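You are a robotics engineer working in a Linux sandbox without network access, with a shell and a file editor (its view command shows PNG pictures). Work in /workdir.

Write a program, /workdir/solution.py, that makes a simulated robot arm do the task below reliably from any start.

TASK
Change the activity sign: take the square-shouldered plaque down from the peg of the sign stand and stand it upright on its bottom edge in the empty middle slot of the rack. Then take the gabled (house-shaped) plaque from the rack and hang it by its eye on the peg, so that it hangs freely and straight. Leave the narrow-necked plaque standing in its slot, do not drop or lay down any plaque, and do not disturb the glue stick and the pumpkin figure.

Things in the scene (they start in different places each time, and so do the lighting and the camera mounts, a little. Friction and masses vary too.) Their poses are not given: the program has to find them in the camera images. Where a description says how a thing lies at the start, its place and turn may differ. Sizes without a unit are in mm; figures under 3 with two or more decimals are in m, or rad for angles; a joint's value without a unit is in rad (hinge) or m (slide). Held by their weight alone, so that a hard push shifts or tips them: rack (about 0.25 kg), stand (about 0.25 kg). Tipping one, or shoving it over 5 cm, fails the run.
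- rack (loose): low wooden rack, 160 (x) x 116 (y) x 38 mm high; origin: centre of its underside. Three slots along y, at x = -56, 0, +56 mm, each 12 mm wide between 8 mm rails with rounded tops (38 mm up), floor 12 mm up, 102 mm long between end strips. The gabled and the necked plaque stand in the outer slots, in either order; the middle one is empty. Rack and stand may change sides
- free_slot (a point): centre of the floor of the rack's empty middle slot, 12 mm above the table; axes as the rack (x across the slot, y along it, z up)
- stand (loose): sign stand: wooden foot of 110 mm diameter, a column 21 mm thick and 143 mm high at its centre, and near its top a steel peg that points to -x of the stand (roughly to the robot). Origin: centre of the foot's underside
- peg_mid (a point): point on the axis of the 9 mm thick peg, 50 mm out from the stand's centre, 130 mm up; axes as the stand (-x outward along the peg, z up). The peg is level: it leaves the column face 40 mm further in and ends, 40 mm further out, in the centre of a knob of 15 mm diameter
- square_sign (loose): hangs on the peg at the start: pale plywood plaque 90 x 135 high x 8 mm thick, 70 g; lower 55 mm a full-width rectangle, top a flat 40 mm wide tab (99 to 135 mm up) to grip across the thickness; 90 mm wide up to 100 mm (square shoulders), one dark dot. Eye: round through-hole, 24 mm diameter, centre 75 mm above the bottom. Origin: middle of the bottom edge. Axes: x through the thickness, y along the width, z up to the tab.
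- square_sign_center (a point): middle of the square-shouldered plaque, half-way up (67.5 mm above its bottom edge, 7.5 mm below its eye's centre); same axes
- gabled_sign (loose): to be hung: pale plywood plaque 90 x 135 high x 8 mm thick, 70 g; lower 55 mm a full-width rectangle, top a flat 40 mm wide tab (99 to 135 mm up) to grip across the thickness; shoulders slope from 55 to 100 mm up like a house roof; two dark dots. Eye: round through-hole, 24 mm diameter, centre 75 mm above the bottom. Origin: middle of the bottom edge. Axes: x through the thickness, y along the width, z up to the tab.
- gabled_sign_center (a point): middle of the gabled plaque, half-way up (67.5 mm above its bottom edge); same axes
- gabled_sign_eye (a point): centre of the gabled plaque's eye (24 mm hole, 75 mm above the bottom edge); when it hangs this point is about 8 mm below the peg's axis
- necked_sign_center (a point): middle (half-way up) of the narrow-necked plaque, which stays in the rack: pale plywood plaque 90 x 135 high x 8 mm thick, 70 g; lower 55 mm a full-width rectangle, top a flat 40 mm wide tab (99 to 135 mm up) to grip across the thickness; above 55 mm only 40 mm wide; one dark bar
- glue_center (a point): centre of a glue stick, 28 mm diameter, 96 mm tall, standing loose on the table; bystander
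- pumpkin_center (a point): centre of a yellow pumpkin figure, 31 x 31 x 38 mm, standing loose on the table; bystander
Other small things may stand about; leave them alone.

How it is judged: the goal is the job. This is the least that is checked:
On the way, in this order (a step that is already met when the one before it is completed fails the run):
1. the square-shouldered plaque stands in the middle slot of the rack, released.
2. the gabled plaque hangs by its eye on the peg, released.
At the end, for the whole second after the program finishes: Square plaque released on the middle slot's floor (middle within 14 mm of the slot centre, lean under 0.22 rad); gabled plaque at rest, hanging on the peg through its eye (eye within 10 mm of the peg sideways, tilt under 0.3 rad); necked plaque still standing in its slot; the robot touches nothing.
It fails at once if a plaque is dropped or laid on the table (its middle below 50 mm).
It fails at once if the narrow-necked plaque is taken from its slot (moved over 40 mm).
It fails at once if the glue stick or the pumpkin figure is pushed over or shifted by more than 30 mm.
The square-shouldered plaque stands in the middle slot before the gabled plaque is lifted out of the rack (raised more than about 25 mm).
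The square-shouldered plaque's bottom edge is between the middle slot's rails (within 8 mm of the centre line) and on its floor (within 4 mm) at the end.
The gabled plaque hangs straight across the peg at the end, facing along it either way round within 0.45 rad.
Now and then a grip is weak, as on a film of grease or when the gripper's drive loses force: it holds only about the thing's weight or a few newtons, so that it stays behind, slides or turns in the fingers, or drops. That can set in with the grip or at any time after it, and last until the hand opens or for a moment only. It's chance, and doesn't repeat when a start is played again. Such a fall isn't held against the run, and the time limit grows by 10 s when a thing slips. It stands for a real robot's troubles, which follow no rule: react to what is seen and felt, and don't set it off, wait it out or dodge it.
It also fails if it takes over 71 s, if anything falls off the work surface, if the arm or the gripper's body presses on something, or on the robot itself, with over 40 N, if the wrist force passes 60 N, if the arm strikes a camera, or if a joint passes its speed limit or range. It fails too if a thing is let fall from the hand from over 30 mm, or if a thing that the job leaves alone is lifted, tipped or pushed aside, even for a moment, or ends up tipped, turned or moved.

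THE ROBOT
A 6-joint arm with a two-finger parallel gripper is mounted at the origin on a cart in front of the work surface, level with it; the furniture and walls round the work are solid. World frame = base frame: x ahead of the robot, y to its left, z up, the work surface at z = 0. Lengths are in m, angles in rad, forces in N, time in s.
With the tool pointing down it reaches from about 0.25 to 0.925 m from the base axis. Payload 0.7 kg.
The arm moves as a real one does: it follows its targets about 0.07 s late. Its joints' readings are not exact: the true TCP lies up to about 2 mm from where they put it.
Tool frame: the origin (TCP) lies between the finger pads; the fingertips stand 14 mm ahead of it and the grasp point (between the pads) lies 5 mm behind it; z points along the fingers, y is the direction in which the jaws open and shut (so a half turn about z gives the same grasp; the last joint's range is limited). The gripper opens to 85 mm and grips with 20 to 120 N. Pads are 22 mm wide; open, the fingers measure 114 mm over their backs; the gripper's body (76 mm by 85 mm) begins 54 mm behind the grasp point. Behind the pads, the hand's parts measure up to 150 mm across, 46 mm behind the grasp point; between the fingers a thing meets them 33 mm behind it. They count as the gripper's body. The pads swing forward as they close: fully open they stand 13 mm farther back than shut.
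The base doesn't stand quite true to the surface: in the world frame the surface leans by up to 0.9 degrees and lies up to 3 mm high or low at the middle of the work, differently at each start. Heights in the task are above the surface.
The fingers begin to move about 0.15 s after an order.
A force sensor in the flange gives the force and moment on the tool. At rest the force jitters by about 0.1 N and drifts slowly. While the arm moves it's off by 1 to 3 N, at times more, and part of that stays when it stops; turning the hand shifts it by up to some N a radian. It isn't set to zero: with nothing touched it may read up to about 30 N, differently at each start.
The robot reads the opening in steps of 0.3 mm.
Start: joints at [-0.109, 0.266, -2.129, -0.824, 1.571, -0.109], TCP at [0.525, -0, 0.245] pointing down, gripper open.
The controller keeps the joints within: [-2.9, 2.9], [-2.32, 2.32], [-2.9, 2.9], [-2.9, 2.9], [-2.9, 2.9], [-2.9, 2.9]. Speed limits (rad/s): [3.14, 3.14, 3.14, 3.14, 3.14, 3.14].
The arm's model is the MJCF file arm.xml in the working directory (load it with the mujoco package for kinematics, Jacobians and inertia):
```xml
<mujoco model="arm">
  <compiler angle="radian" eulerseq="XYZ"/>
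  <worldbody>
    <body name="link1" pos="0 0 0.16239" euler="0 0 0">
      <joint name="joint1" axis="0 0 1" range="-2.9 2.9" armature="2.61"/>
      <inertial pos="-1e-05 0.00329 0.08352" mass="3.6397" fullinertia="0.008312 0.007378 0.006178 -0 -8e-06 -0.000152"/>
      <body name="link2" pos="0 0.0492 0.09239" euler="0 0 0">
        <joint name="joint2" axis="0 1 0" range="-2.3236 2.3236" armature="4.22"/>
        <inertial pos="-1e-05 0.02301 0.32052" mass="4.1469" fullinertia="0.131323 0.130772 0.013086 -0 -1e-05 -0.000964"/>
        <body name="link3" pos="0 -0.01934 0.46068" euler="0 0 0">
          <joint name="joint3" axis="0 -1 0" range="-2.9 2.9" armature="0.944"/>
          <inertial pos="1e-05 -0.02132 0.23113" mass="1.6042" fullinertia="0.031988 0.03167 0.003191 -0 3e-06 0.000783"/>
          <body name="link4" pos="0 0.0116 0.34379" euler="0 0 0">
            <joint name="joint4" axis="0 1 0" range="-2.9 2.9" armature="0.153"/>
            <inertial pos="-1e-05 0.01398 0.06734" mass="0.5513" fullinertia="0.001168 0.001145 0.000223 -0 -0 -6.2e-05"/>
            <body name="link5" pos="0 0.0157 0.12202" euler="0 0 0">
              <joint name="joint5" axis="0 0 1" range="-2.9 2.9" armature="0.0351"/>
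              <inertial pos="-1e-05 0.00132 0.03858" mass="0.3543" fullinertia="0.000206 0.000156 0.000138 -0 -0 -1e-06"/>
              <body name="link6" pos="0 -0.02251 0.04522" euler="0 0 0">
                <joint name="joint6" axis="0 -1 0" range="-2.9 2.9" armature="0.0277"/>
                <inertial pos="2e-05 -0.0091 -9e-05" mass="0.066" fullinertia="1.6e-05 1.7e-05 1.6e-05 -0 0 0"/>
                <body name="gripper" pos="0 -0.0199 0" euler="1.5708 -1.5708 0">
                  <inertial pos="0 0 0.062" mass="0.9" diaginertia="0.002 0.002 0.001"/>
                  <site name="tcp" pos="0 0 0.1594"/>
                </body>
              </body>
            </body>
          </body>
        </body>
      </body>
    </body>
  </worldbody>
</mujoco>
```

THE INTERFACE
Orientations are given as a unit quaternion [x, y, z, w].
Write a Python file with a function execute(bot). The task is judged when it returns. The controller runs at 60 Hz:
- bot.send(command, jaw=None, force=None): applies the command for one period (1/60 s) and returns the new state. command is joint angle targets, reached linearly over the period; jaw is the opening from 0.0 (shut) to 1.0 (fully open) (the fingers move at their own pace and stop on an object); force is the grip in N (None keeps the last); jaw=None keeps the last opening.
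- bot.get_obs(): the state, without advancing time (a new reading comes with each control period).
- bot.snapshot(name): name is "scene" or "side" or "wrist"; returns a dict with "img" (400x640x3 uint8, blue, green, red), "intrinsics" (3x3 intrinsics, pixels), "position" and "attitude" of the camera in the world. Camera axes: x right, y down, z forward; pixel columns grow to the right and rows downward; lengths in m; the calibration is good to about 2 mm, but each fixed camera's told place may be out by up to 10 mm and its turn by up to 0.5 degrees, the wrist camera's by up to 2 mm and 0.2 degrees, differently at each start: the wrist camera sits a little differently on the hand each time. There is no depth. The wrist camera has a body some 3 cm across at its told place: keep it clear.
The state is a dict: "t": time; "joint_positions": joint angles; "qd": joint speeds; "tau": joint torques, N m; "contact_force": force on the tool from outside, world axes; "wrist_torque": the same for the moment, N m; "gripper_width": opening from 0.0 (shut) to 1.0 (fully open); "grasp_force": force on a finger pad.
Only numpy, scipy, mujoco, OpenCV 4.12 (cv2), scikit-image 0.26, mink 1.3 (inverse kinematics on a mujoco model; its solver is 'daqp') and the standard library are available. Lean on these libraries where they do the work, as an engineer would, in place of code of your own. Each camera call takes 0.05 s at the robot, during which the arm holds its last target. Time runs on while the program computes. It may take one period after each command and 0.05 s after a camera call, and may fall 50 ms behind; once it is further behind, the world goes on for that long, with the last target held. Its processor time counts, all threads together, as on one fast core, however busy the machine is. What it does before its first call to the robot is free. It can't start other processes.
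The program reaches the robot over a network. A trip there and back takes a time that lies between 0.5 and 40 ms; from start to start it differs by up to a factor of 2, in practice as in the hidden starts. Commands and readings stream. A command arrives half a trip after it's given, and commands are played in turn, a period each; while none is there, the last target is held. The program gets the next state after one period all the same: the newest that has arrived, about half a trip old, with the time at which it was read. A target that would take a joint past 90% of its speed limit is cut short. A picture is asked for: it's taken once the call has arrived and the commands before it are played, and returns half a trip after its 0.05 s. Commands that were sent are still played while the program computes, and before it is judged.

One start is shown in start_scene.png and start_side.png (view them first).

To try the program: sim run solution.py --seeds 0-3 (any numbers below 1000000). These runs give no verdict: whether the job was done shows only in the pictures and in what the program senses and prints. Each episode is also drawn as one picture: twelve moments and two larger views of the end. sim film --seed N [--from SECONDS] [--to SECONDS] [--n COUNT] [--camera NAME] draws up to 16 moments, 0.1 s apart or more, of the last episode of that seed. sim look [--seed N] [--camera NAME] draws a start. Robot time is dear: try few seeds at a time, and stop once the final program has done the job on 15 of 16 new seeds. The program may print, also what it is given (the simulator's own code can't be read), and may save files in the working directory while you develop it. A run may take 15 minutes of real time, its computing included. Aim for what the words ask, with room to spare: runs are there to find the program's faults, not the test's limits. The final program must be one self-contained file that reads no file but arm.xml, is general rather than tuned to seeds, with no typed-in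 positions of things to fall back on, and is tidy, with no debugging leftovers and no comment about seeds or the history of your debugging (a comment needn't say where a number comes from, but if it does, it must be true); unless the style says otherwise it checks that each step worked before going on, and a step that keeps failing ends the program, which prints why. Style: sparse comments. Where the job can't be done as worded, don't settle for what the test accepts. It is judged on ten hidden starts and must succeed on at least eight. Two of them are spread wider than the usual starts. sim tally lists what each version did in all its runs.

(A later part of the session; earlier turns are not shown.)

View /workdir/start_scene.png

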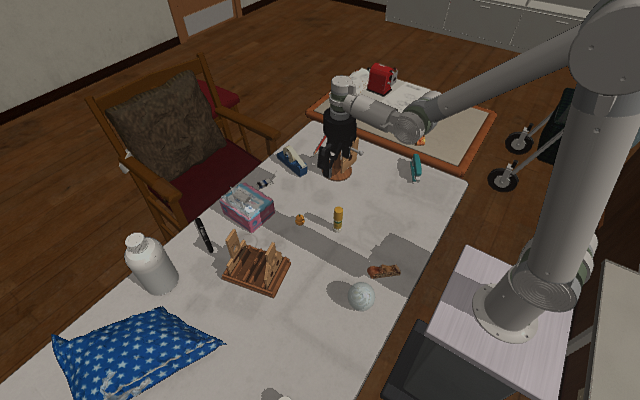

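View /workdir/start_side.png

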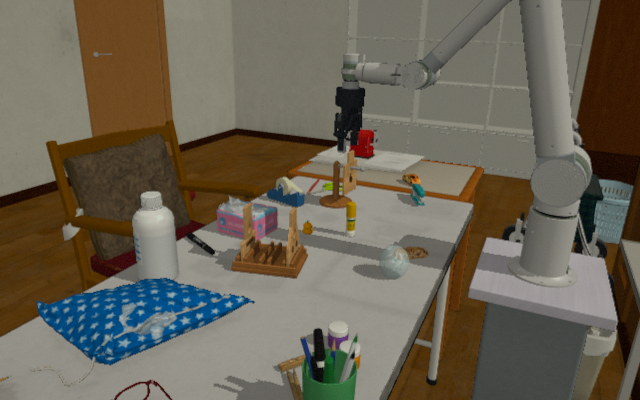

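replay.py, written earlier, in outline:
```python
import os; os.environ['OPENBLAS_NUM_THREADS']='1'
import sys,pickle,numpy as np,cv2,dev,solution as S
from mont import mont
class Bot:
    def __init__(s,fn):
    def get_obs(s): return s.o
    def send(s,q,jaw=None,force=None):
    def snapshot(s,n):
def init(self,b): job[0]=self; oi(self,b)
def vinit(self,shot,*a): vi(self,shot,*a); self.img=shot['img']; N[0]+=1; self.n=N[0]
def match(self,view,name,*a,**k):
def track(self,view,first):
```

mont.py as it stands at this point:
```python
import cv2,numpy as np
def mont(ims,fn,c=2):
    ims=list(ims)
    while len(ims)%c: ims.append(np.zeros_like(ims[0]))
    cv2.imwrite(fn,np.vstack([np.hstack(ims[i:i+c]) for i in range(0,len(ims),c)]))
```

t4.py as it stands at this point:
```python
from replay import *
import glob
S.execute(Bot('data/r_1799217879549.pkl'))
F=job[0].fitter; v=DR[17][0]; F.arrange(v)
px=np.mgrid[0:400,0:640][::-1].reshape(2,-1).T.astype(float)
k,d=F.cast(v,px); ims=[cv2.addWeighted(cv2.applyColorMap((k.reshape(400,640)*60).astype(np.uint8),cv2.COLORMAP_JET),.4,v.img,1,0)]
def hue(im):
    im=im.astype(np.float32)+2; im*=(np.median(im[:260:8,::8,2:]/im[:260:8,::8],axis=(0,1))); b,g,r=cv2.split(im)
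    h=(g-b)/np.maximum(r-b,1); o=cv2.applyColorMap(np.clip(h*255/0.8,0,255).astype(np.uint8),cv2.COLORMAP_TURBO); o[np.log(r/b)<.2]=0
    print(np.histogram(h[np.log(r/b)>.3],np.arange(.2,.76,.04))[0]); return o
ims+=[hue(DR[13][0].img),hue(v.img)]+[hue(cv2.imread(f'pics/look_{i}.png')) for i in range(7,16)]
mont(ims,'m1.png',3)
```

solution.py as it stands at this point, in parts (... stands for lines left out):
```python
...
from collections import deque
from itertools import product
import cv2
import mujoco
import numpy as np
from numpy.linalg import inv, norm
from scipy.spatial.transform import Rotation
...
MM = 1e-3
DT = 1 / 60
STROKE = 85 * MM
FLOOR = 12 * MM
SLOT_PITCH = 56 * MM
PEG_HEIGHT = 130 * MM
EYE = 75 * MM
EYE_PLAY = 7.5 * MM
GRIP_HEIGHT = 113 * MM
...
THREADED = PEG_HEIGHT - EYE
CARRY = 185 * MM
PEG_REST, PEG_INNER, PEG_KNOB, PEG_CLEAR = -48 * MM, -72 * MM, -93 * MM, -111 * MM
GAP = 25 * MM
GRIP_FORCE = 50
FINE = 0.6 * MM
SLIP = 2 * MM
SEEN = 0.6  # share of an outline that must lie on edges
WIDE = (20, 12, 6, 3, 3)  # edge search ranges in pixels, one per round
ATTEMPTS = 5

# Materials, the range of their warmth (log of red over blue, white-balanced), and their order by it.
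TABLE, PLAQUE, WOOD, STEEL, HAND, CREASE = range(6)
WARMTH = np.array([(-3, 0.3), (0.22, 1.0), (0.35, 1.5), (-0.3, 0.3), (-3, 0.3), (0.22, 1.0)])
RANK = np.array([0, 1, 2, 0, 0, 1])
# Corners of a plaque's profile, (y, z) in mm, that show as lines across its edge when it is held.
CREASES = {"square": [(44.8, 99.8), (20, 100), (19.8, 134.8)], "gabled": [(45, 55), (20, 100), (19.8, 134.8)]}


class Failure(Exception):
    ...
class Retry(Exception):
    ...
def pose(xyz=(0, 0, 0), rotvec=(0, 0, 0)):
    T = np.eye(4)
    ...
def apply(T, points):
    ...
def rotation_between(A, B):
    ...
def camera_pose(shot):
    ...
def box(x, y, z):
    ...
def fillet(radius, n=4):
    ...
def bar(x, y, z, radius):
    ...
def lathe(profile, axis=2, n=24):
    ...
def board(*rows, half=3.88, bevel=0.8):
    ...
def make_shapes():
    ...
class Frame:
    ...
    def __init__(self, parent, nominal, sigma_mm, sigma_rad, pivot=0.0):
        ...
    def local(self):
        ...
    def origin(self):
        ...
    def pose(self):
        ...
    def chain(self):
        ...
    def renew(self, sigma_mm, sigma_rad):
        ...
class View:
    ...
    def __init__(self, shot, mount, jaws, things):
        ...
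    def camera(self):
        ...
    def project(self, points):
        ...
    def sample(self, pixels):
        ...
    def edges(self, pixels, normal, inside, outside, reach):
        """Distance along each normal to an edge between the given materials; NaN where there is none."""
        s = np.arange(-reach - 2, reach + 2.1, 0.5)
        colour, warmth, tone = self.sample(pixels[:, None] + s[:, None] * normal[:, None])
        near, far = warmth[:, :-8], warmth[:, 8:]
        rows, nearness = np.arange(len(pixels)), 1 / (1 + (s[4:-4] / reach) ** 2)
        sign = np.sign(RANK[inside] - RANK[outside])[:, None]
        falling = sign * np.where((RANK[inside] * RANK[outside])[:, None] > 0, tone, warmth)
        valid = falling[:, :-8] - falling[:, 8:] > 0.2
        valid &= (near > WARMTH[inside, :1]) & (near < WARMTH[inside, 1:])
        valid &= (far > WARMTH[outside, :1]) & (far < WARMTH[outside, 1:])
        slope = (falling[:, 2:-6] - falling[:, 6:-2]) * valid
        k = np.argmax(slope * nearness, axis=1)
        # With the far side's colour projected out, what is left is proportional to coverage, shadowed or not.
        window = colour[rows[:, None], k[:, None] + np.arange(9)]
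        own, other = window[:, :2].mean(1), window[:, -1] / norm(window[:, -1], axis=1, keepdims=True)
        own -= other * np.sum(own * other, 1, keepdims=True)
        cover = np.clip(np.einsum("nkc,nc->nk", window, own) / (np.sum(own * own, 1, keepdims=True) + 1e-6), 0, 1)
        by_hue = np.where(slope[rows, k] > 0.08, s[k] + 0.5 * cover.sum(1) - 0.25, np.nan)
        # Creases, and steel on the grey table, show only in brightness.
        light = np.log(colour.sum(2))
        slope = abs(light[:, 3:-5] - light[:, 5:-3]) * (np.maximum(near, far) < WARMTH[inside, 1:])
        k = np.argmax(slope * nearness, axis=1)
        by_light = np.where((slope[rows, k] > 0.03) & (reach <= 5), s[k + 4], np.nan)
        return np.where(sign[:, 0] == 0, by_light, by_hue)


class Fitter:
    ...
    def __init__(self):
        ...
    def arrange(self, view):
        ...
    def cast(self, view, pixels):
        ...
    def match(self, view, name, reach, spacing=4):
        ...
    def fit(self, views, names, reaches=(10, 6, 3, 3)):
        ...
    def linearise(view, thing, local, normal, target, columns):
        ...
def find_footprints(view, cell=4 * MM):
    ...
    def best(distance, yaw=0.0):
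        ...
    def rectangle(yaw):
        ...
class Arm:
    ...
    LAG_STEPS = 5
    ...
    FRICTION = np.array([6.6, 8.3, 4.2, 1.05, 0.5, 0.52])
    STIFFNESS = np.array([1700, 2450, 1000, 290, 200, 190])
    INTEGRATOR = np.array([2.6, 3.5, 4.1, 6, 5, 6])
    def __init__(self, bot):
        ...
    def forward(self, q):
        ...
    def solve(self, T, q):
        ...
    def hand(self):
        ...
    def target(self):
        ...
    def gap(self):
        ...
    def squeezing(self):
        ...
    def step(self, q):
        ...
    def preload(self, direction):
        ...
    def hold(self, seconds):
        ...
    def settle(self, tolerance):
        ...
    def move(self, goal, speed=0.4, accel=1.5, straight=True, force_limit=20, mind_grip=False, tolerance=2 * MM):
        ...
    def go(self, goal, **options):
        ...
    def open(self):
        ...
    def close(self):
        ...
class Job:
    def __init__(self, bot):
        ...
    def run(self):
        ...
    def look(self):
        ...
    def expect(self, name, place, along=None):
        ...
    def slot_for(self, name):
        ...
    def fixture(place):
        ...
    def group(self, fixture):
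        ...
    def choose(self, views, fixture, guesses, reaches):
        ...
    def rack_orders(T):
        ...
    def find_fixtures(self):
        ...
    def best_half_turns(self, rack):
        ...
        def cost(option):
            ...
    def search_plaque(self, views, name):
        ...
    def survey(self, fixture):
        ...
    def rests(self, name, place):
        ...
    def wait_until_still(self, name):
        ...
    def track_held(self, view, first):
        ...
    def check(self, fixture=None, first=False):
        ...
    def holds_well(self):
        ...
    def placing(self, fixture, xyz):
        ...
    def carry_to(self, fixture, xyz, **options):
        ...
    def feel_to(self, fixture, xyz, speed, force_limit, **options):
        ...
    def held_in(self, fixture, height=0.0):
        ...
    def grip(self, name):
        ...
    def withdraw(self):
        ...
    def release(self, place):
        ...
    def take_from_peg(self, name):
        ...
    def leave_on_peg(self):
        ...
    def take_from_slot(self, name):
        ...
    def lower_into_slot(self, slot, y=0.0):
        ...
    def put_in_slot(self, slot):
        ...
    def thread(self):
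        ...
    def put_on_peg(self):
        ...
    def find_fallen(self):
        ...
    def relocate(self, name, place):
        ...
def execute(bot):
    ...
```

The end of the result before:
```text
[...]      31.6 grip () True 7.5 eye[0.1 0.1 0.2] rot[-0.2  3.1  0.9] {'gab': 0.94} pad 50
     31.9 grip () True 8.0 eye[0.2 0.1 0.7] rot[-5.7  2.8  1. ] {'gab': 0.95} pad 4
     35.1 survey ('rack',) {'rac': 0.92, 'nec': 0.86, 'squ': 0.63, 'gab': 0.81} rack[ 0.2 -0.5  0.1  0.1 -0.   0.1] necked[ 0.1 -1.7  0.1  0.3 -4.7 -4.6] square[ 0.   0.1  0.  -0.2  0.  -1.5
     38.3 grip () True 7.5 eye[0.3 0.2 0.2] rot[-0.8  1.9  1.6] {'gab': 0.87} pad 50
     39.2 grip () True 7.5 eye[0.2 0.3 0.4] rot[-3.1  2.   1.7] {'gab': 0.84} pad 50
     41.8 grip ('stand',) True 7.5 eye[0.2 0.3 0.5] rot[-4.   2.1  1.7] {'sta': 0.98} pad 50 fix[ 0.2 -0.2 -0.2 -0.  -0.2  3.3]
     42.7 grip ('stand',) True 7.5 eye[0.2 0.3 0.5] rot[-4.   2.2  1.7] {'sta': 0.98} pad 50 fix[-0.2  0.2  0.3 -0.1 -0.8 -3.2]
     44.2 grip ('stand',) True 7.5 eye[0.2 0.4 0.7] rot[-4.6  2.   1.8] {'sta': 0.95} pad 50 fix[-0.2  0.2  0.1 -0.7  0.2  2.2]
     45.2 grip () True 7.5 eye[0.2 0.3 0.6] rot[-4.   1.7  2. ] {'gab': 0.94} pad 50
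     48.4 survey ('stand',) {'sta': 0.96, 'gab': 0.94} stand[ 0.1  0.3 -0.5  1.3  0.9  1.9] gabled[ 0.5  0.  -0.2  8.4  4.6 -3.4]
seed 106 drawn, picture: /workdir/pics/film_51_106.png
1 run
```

```bash
cd /workdir; cat > t11.py <<'E'
from replay import *
sv=S.Job.survey; ch=S.Fitter.fit
def survey(self,fx):
    r=sv(self,fx)
    if fx=='rack':
        V=self.surveys[fx][0]; ims=[]
        for v in V:
            px=np.mgrid[0:400,0:640][::-1].transpose(1,2,0); c,w,t=v.sample(px); self.fitter.arrange(v); k=self.fitter.cast(v,px.reshape(-1,2).astype(float))[0].reshape(400,640)
            for m in(1,2): print(m,np.percentile(w[k==m],[10,50,90]).round(2).tolist(),np.percentile(t[k==m],[10,50,90]).round(2).tolist())
            ims+=[draw(v.n)]; P=np.vstack([r[2] for r in DR[v.n][1].values()]); x=int(np.clip(np.median(P[:,0])-160,0,320))
            ims+=[cv2.resize(cv2.applyColorMap(np.clip((t+1.2)*200,0,255).astype(np.uint8),cv2.COLORMAP_TURBO)[:340,x:x+320],None,fx=2,fy=2)]
        mont(ims,'m1.png',2); raise S.Failure('')
    return r
S.Job.survey=survey
S.execute(Bot('data/r_1799219700599.pkl'))
E
python t11.py
```

View /workdir/m1.png

```text
1 [0.27, 0.48, 0.59] [-0.91, -0.79, -0.71]
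2 [0.39, 0.65, 0.8] [-0.69, -0.5, -0.38]
1 [0.43, 0.51, 0.59] [-0.86, -0.76, -0.69]
2 [0.45, 0.63, 0.74] [-0.65, -0.49, -0.4]
stopped:
```

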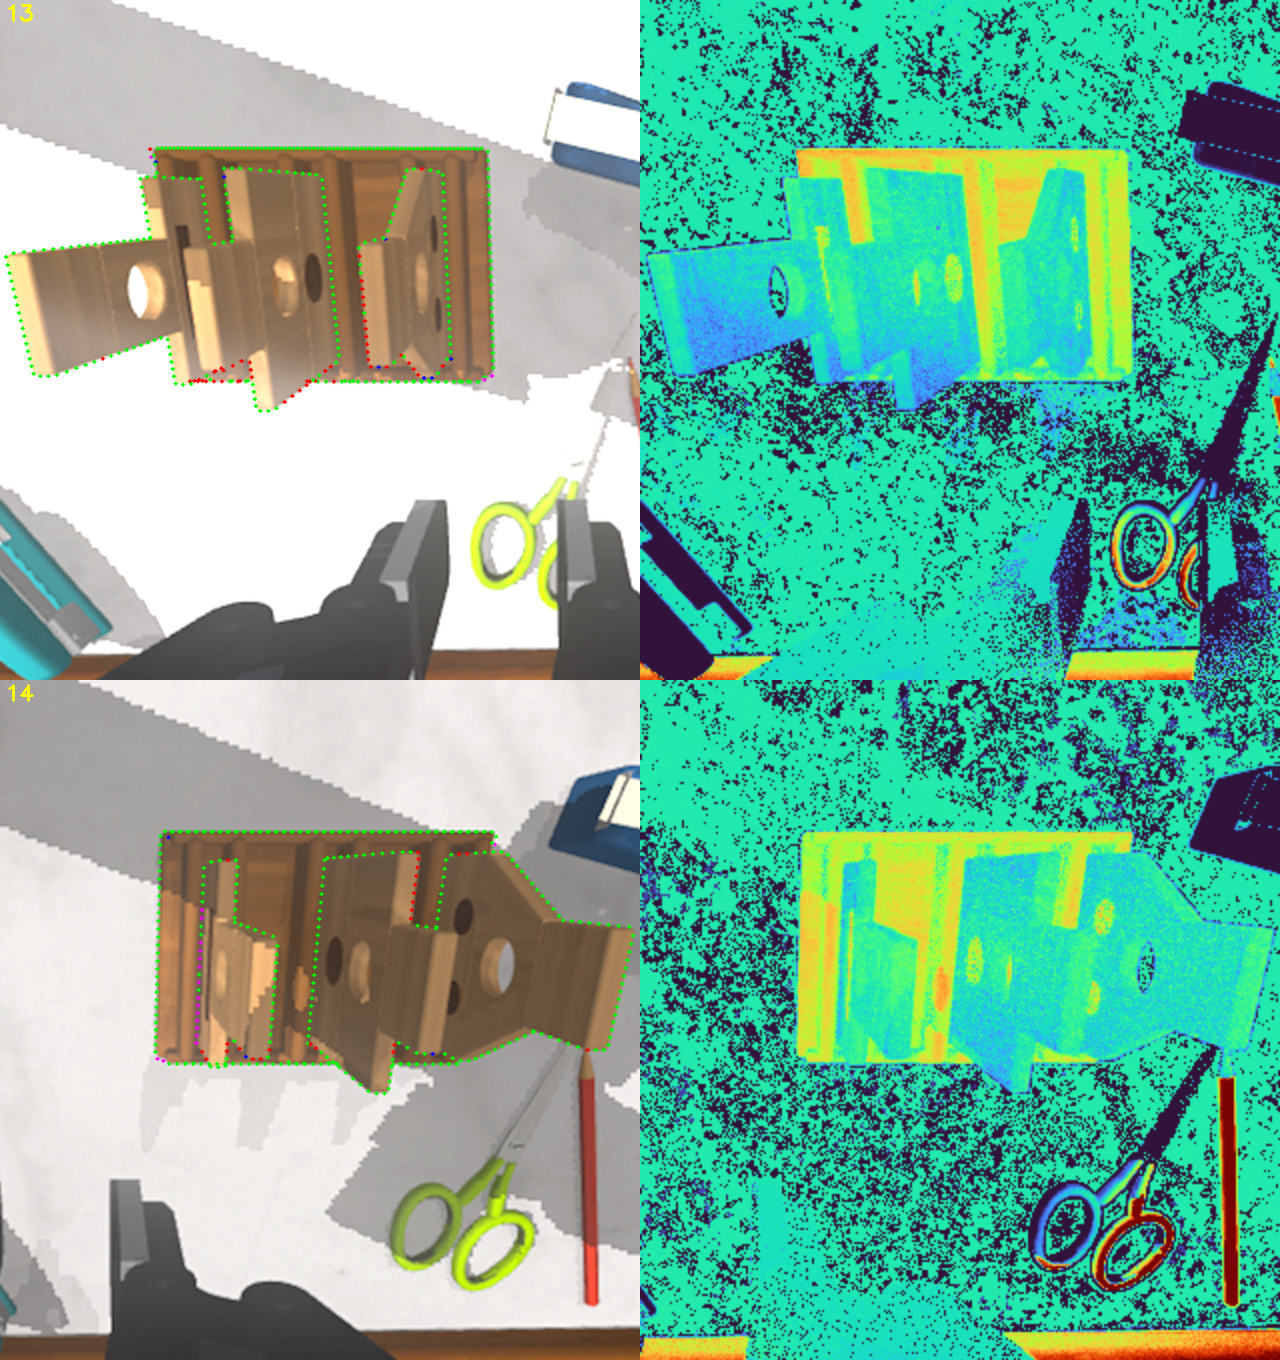

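```bash
cd /workdir; cp solution.py v9.py; cat > t12.py <<'E'
import sys,importlib.util
src=open('solution.py').read()
for a,b in zip(sys.argv[1::2],sys.argv[2::2]): assert a in src,a; src=src.replace(a,b)
import types; m=types.ModuleType('solution'); exec(src,m.__dict__); sys.modules['solution']=m
from replay import *
import glob
class B(Bot):
    def snapshot(s,n):
        if not hasattr(job[0],'mount'): s.i=1; return s.shots[0]
        p=(job[0].arm.target()@job[0].mount)[:3,3]; held=job[0].held is not None
        for k in range(max(s.i-1,1),len(s.shots)):
            h=s.shots[k]
            if np.linalg.norm(h['position']-p)<(.008 if held else .016) and (h['obs']['gripper_width']<.15)==held:
                s.i=k+1; job[0].arm.state=dict(job[0].arm.state,gripper_width=h['obs']['gripper_width'],grasp_force=50); return h
        raise S.Failure('no shot')
    def send(s,q,jaw=None,force=None):
        s.o=dict(s.o,joint_positions=np.array(job[0].arm.q),qd=np.zeros(6),gripper_width=jaw or .087,grasp_force=0 if jaw else 50); return s.o
R={k:[] for k in 'plaque fixture held margin absent move'.split()}
sv=S.Job.survey
def survey(self,fx):
    new=fx not in self.surveys; first=fx=='rack' and not self.order_known; r=sv(self,fx)
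    if new:
        R['fixture'].append(r[fx]); R['plaque'].append(min(v for k,v in r.items() if k!=fx))
    if first:
        V=self.surveys[fx][0]; keep=dict(self.things),dict(self.places); ho=[v.hand.offset.copy() for v in V]
        w=self.choose(V,'rack',[(self.things['rack'].pose(),[('gabled',self.places['necked']),('necked',self.places['gabled']),('square',0.)])],S.WIDE)
        R['margin'].append(sum(r.values())-sum(w.values())); self.things,self.places=keep
        for v,h in zip(V,ho): v.things=dict(self.things); v.hand.offset=h
    return r
S.Job.survey=survey
tr=S.Job.track_held
def track(self,view,first):
    b=self.in_hand; r=tr(self,view,first); R['held'].append(self.fitter.fit([view],[self.held],(3,))[self.held])
    if not first and r is not None: R['move'].append(-r*1e3)
    return r
S.Job.track_held=track
lo=S.Job.lower_into_slot
def low(self,slot,y=0):
    v=self.look(); v.things=dict(self.things); v.things['square']=S.Frame(self.things['rack'],S.pose((0,0,.012)),(2,6,.3),(.003,.08,.03))
    o=[f.offset.copy() for f in self.things.values()]; R['absent'].append(-self.fitter.fit([v],['square'],S.WIDE)['square'])
    for f,k in zip(self.things.values(),o): f.offset=k
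    lo(self,slot,y)
S.Job.lower_into_slot=low
import io,contextlib; out=io.StringIO()
with contextlib.redirect_stdout(out):
    for fn in re.findall(r'data/r_\d+.pkl',open('log3.txt').read()+open('log2.txt').read()) if (re:=__import__('re')) else 0: S.execute(B(fn))
    for fn in ['data/r_1799217879549.pkl','data/r_1799219700599.pkl','data/r_1799219203982.pkl']: S.execute(B(fn))
np.set_printoptions(precision=2); print(sys.argv[1:],out.getvalue().count('done'),'done')
for k,v in R.items(): print(' ',k,len(v),np.sort(v)[:7],np.median(v).round(2))
E
sed -i "s/for fn in re.findall(r'data\/r_\\\\d+.pkl',open('log3.txt').read()+open('log2.txt').read()) if (re:=__import__('re')) else 0/for fn in __import__('re').findall(r'data\/r_\\\\d+.pkl',open('log3.txt').read()+open('log2.txt').read())/" t12.py
export OPENBLAS_NUM_THREADS=1
python t12.py > o1 & python t12.py "falling[:, 8:] > 0.2" "falling[:, 8:] > 0.12" "slope[rows, k] > 0.08" "slope[rows, k] > 0.05" "(0.22, 1.0)" "(0.14, 1.0)" "(0.35, 1.5)" "(0.22, 1.5)" > o2 & python t12.py "falling[:, 8:] > 0.2" "falling[:, 8:] > 0.08" "slope[rows, k] > 0.08" "slope[rows, k] > 0.04" "(0.22, 1.0)" "(0.14, 1.0)" "(0.35, 1.5)" "(0.22, 1.5)" > o3; wait; cat o1 o2 o3
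```

```text
[] 17 done
  plaque 58 [0.61 0.69 0.71 0.78 0.89 0.89 0.91] 0.97
  fixture 58 [0.88 0.9  0.91 0.91 0.91 0.92 0.92] 0.96
  held 267 [0.8  0.81 0.82 0.83 0.83 0.84 0.85] 0.93
  margin 19 [0.58 0.59 0.6  0.6  0.61 0.61 0.61] 0.62
  absent 19 [-0.54 -0.54 -0.52 -0.51 -0.51 -0.5  -0.49] -0.48
  move 228 [-5.98 -5.37 -1.32 -1.2  -1.08 -0.82 -0.76] -0.13
['falling[:, 8:] > 0.2', 'falling[:, 8:] > 0.12', 'slope[rows, k] > 0.08', 'slope[rows, k] > 0.05', '(0.22, 1.0)', '(0.14, 1.0)', '(0.35, 1.5)', '(0.22, 1.5)'] 17 done
  plaque 57 [0.72 0.77 0.87 0.89 0.94 0.94 0.95] 0.97
  fixture 57 [0.9  0.91 0.92 0.92 0.93 0.93 0.93] 0.96
  held 267 [0.8  0.81 0.83 0.84 0.84 0.85 0.85] 0.93
  margin 19 [0.55 0.56 0.57 0.58 0.59 0.59 0.61] 0.61
  absent 19 [-0.56 -0.52 -0.51 -0.51 -0.51 -0.5  -0.49] -0.41
  move 228 [-5.98 -5.36 -1.33 -1.1  -1.01 -0.8  -0.78] -0.13
['falling[:, 8:] > 0.2', 'falling[:, 8:] > 0.08', 'slope[rows, k] > 0.08', 'slope[rows, k] > 0.04', '(0.22, 1.0)', '(0.14, 1.0)', '(0.35, 1.5)', '(0.22, 1.5)'] 17 done
  plaque 57 [0.71 0.78 0.89 0.91 0.93 0.94 0.94] 0.97
  fixture 57 [0.9  0.92 0.93 0.93 0.93 0.93 0.94] 0.96
  held 267 [0.8  0.81 0.83 0.83 0.83 0.85 0.85] 0.93
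  margin 19 [0.56 0.57 0.57 0.57 0.59 0.59 0.59] 0.6
  absent 19 [-0.55 -0.55 -0.53 -0.53 -0.52 -0.52 -0.51] -0.47
  move 228 [-5.98 -5.36 -1.33 -1.1  -1.03 -0.8  -0.78] -0.14
```

```bash
cd /workdir; sed -i 's/falling\[:, 8:\] > 0.2$/falling[:, 8:] > 0.12/; s/slope\[rows, k\] > 0.08/slope[rows, k] > 0.05/; s/(0.22, 1.0)/(0.14, 1.0)/g; s/(0.35, 1.5)/(0.22, 1.5)/' solution.py; diff v9.py solution.py; sim run solution.py --seeds 200-207 > fin1.txt; grep -vE "printed|drawn" fin1.txt | cut -c1-170
```

```text
42c42
< WARMTH = np.array([(-3, 0.3), (0.22, 1.0), (0.35, 1.5), (-0.3, 0.3), (-3, 0.3), (0.22, 1.0)])
---
> WARMTH = np.array([(-3, 0.3), (0.14, 1.0), (0.22, 1.5), (-0.3, 0.3), (-3, 0.3), (0.14, 1.0)])
185c185
<         valid = falling[:, :-8] - falling[:, 8:] > 0.2
---
>         valid = falling[:, :-8] - falling[:, 8:] > 0.12
195c195
<         by_hue = np.where(slope[rows, k] > 0.08, s[k] + 0.5 * cover.sum(1) - 0.25, np.nan)
---
>         by_hue = np.where(slope[rows, k] > 0.05, s[k] + 0.5 * cover.sum(1) - 0.25, np.nan)
seed 200: ran (29.95 s, 0.4 s of it while the program computed)
  peaks (forces smoothed over 0.04 s; joint_speed as a share of its limit): {'wrist_N': 5.34, 'joint_speed': 0.7}
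    done
seed 201: ran (30.56 s, 0.42 s of it while the program computed)
  peaks (forces smoothed over 0.04 s; joint_speed as a share of its limit): {'wrist_N': 5.42, 'joint_speed': 0.69}
    done
seed 202: ran (30.68 s, 0.42 s of it while the program computed)
  peaks (forces smoothed over 0.04 s; joint_speed as a share of its limit): {'wrist_N': 5.95, 'joint_speed': 0.68}
    done
seed 203: ran (31.04 s, 0.42 s of it while the program computed)
  peaks (forces smoothed over 0.04 s; joint_speed as a share of its limit): {'wrist_N': 4.72, 'joint_speed': 0.69}
    done
seed 204: ran (31.13 s, 0.41 s of it while the program computed)
  peaks (forces smoothed over 0.04 s; joint_speed as a share of its limit): {'wrist_N': 4.15, 'joint_speed': 0.7}
    done
seed 205: ran (30.48 s, 0.41 s of it while the program computed)
  peaks (forces smoothed over 0.04 s; joint_speed as a share of its limit): {'wrist_N': 4.01, 'joint_speed': 0.7}
    done
seed 206: ran (30.55 s, 0.38 s of it while the program computed)
  peaks (forces smoothed over 0.04 s; joint_speed as a share of its limit): {'wrist_N': 5.67, 'joint_speed': 0.65}
    done
seed 207: ran (42.91 s, 0.38 s of it while the program computed)
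  peaks (forces smoothed over 0.04 s; joint_speed as a share of its limit): {'wrist_N': 6.3, 'joint_speed': 0.7}
    the square plaque did not follow the hand along the peg
    the gabled plaque did not follow the hand out of its slot
    done
8 run
```

```bash
cd /workdir; sim run solution.py --seeds 208-215 > fin2.txt; grep -vE "printed|drawn" fin2.txt | cut -c1-170; sim tally | tail -3; python - <<'E'
import re,cv2
from mont import mont
fs=re.findall(r'picture: (\S+)',open('fin1.txt').read()+open('fin2.txt').read()); ims=[]
for f in fs:
    im=cv2.resize(cv2.imread(f)[675:][140:380,730:1060],(495,360),interpolation=cv2.INTER_CUBIC); cv2.putText(im,f[-7:-4],(5,25),0,.8,(0,0,255),2); ims.append(im)
mont(ims,'e0.png',4)
E
```

View /workdir/e0.png

```text
seed 208: ran (30.23 s, 0.42 s of it while the program computed)
  peaks (forces smoothed over 0.04 s; joint_speed as a share of its limit): {'wrist_N': 5.58, 'joint_speed': 0.7}
    done
seed 209: ran (30.92 s, 0.39 s of it while the program computed)
  peaks (forces smoothed over 0.04 s; joint_speed as a share of its limit): {'wrist_N': 5.23, 'joint_speed': 0.7}
    done
seed 210: ran (30.74 s, 0.41 s of it while the program computed)
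  peaks (forces smoothed over 0.04 s; joint_speed as a share of its limit): {'wrist_N': 6.81, 'joint_speed': 0.7}
    done
seed 211: ran (30.2 s, 0.39 s of it while the program computed)
  peaks (forces smoothed over 0.04 s; joint_speed as a share of its limit): {'wrist_N': 5.62, 'joint_speed': 0.7}
    done
seed 212: ran (31.27 s, 0.45 s of it while the program computed)
  peaks (forces smoothed over 0.04 s; joint_speed as a share of its limit): {'wrist_N': 6.05, 'joint_speed': 0.7}
    done
seed 213: ran (29.72 s, 0.38 s of it while the program computed)
  peaks (forces smoothed over 0.04 s; joint_speed as a share of its limit): {'wrist_N': 5.51, 'joint_speed': 0.66}
    done
seed 214: ran (30.12 s, 0.4 s of it while the program computed)
  peaks (forces smoothed over 0.04 s; joint_speed as a share of its limit): {'wrist_N': 5.94, 'joint_speed': 0.7}
    done
seed 215: ran (30.6 s, 0.41 s of it while the program computed)
  peaks (forces smoothed over 0.04 s; joint_speed as a share of its limit): {'wrist_N': 6.19, 'joint_speed': 0.7}
    done
8 run
version 8, dev_c.py: 1 runs, on seeds 42; peak wrist force 6 N, highest fall 3 mm, largest shift of a thing to be left alone 0 mm
version 9, solution.py: 16 runs, on seeds 100-115; peak wrist force 7 N, highest fall 4 mm, largest shift of a thing to be left alone 0 mm
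version 10, solution.py as it stands: 16 runs, on seeds 200-215; peak wrist force 7 N, highest fall 0 mm, largest shift of a thing to be left alone 0 mm
```

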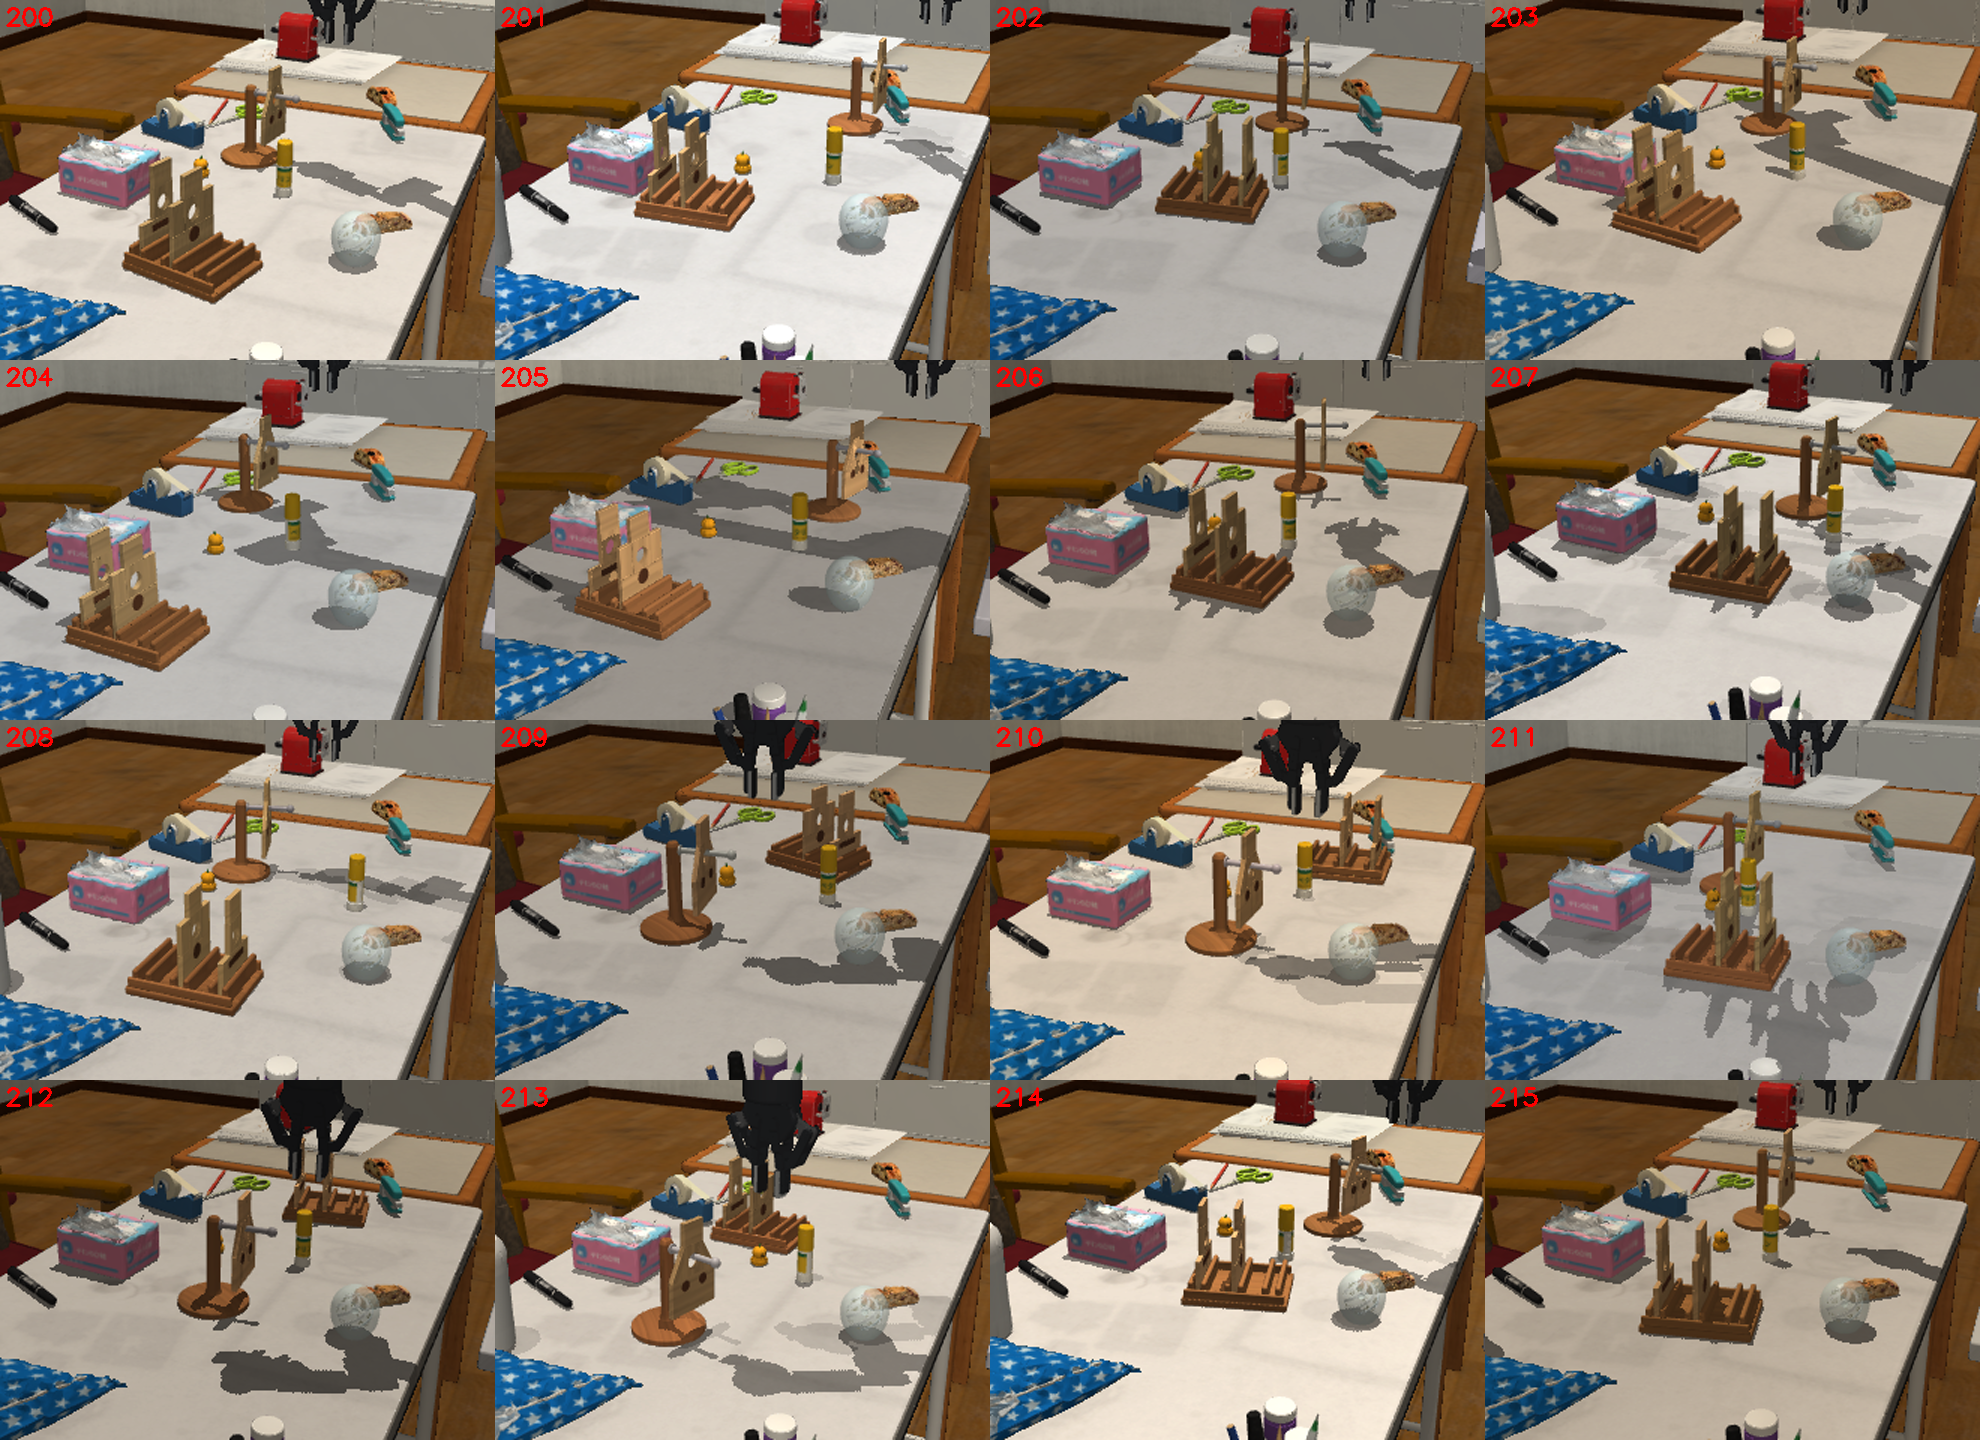

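```bash
cd /workdir; rm -rf data __pycache__ t[0-9]*.py dev*.py task0.py vision.py dbg.py rec.py replay.py plot.py mont.py collect.py v9.py m*.png e?.png o[123] r2 recs.txt log?.txt fin?.txt; ls; sim tally | tail -1
```

```text
arm.xml
pics
solution.py
start_scene.png
start_side.png
version 10, solution.py as it stands: 16 runs, on seeds 200-215; peak wrist force 7 N, highest fall 0 mm, largest shift of a thing to be left alone 0 mm
```

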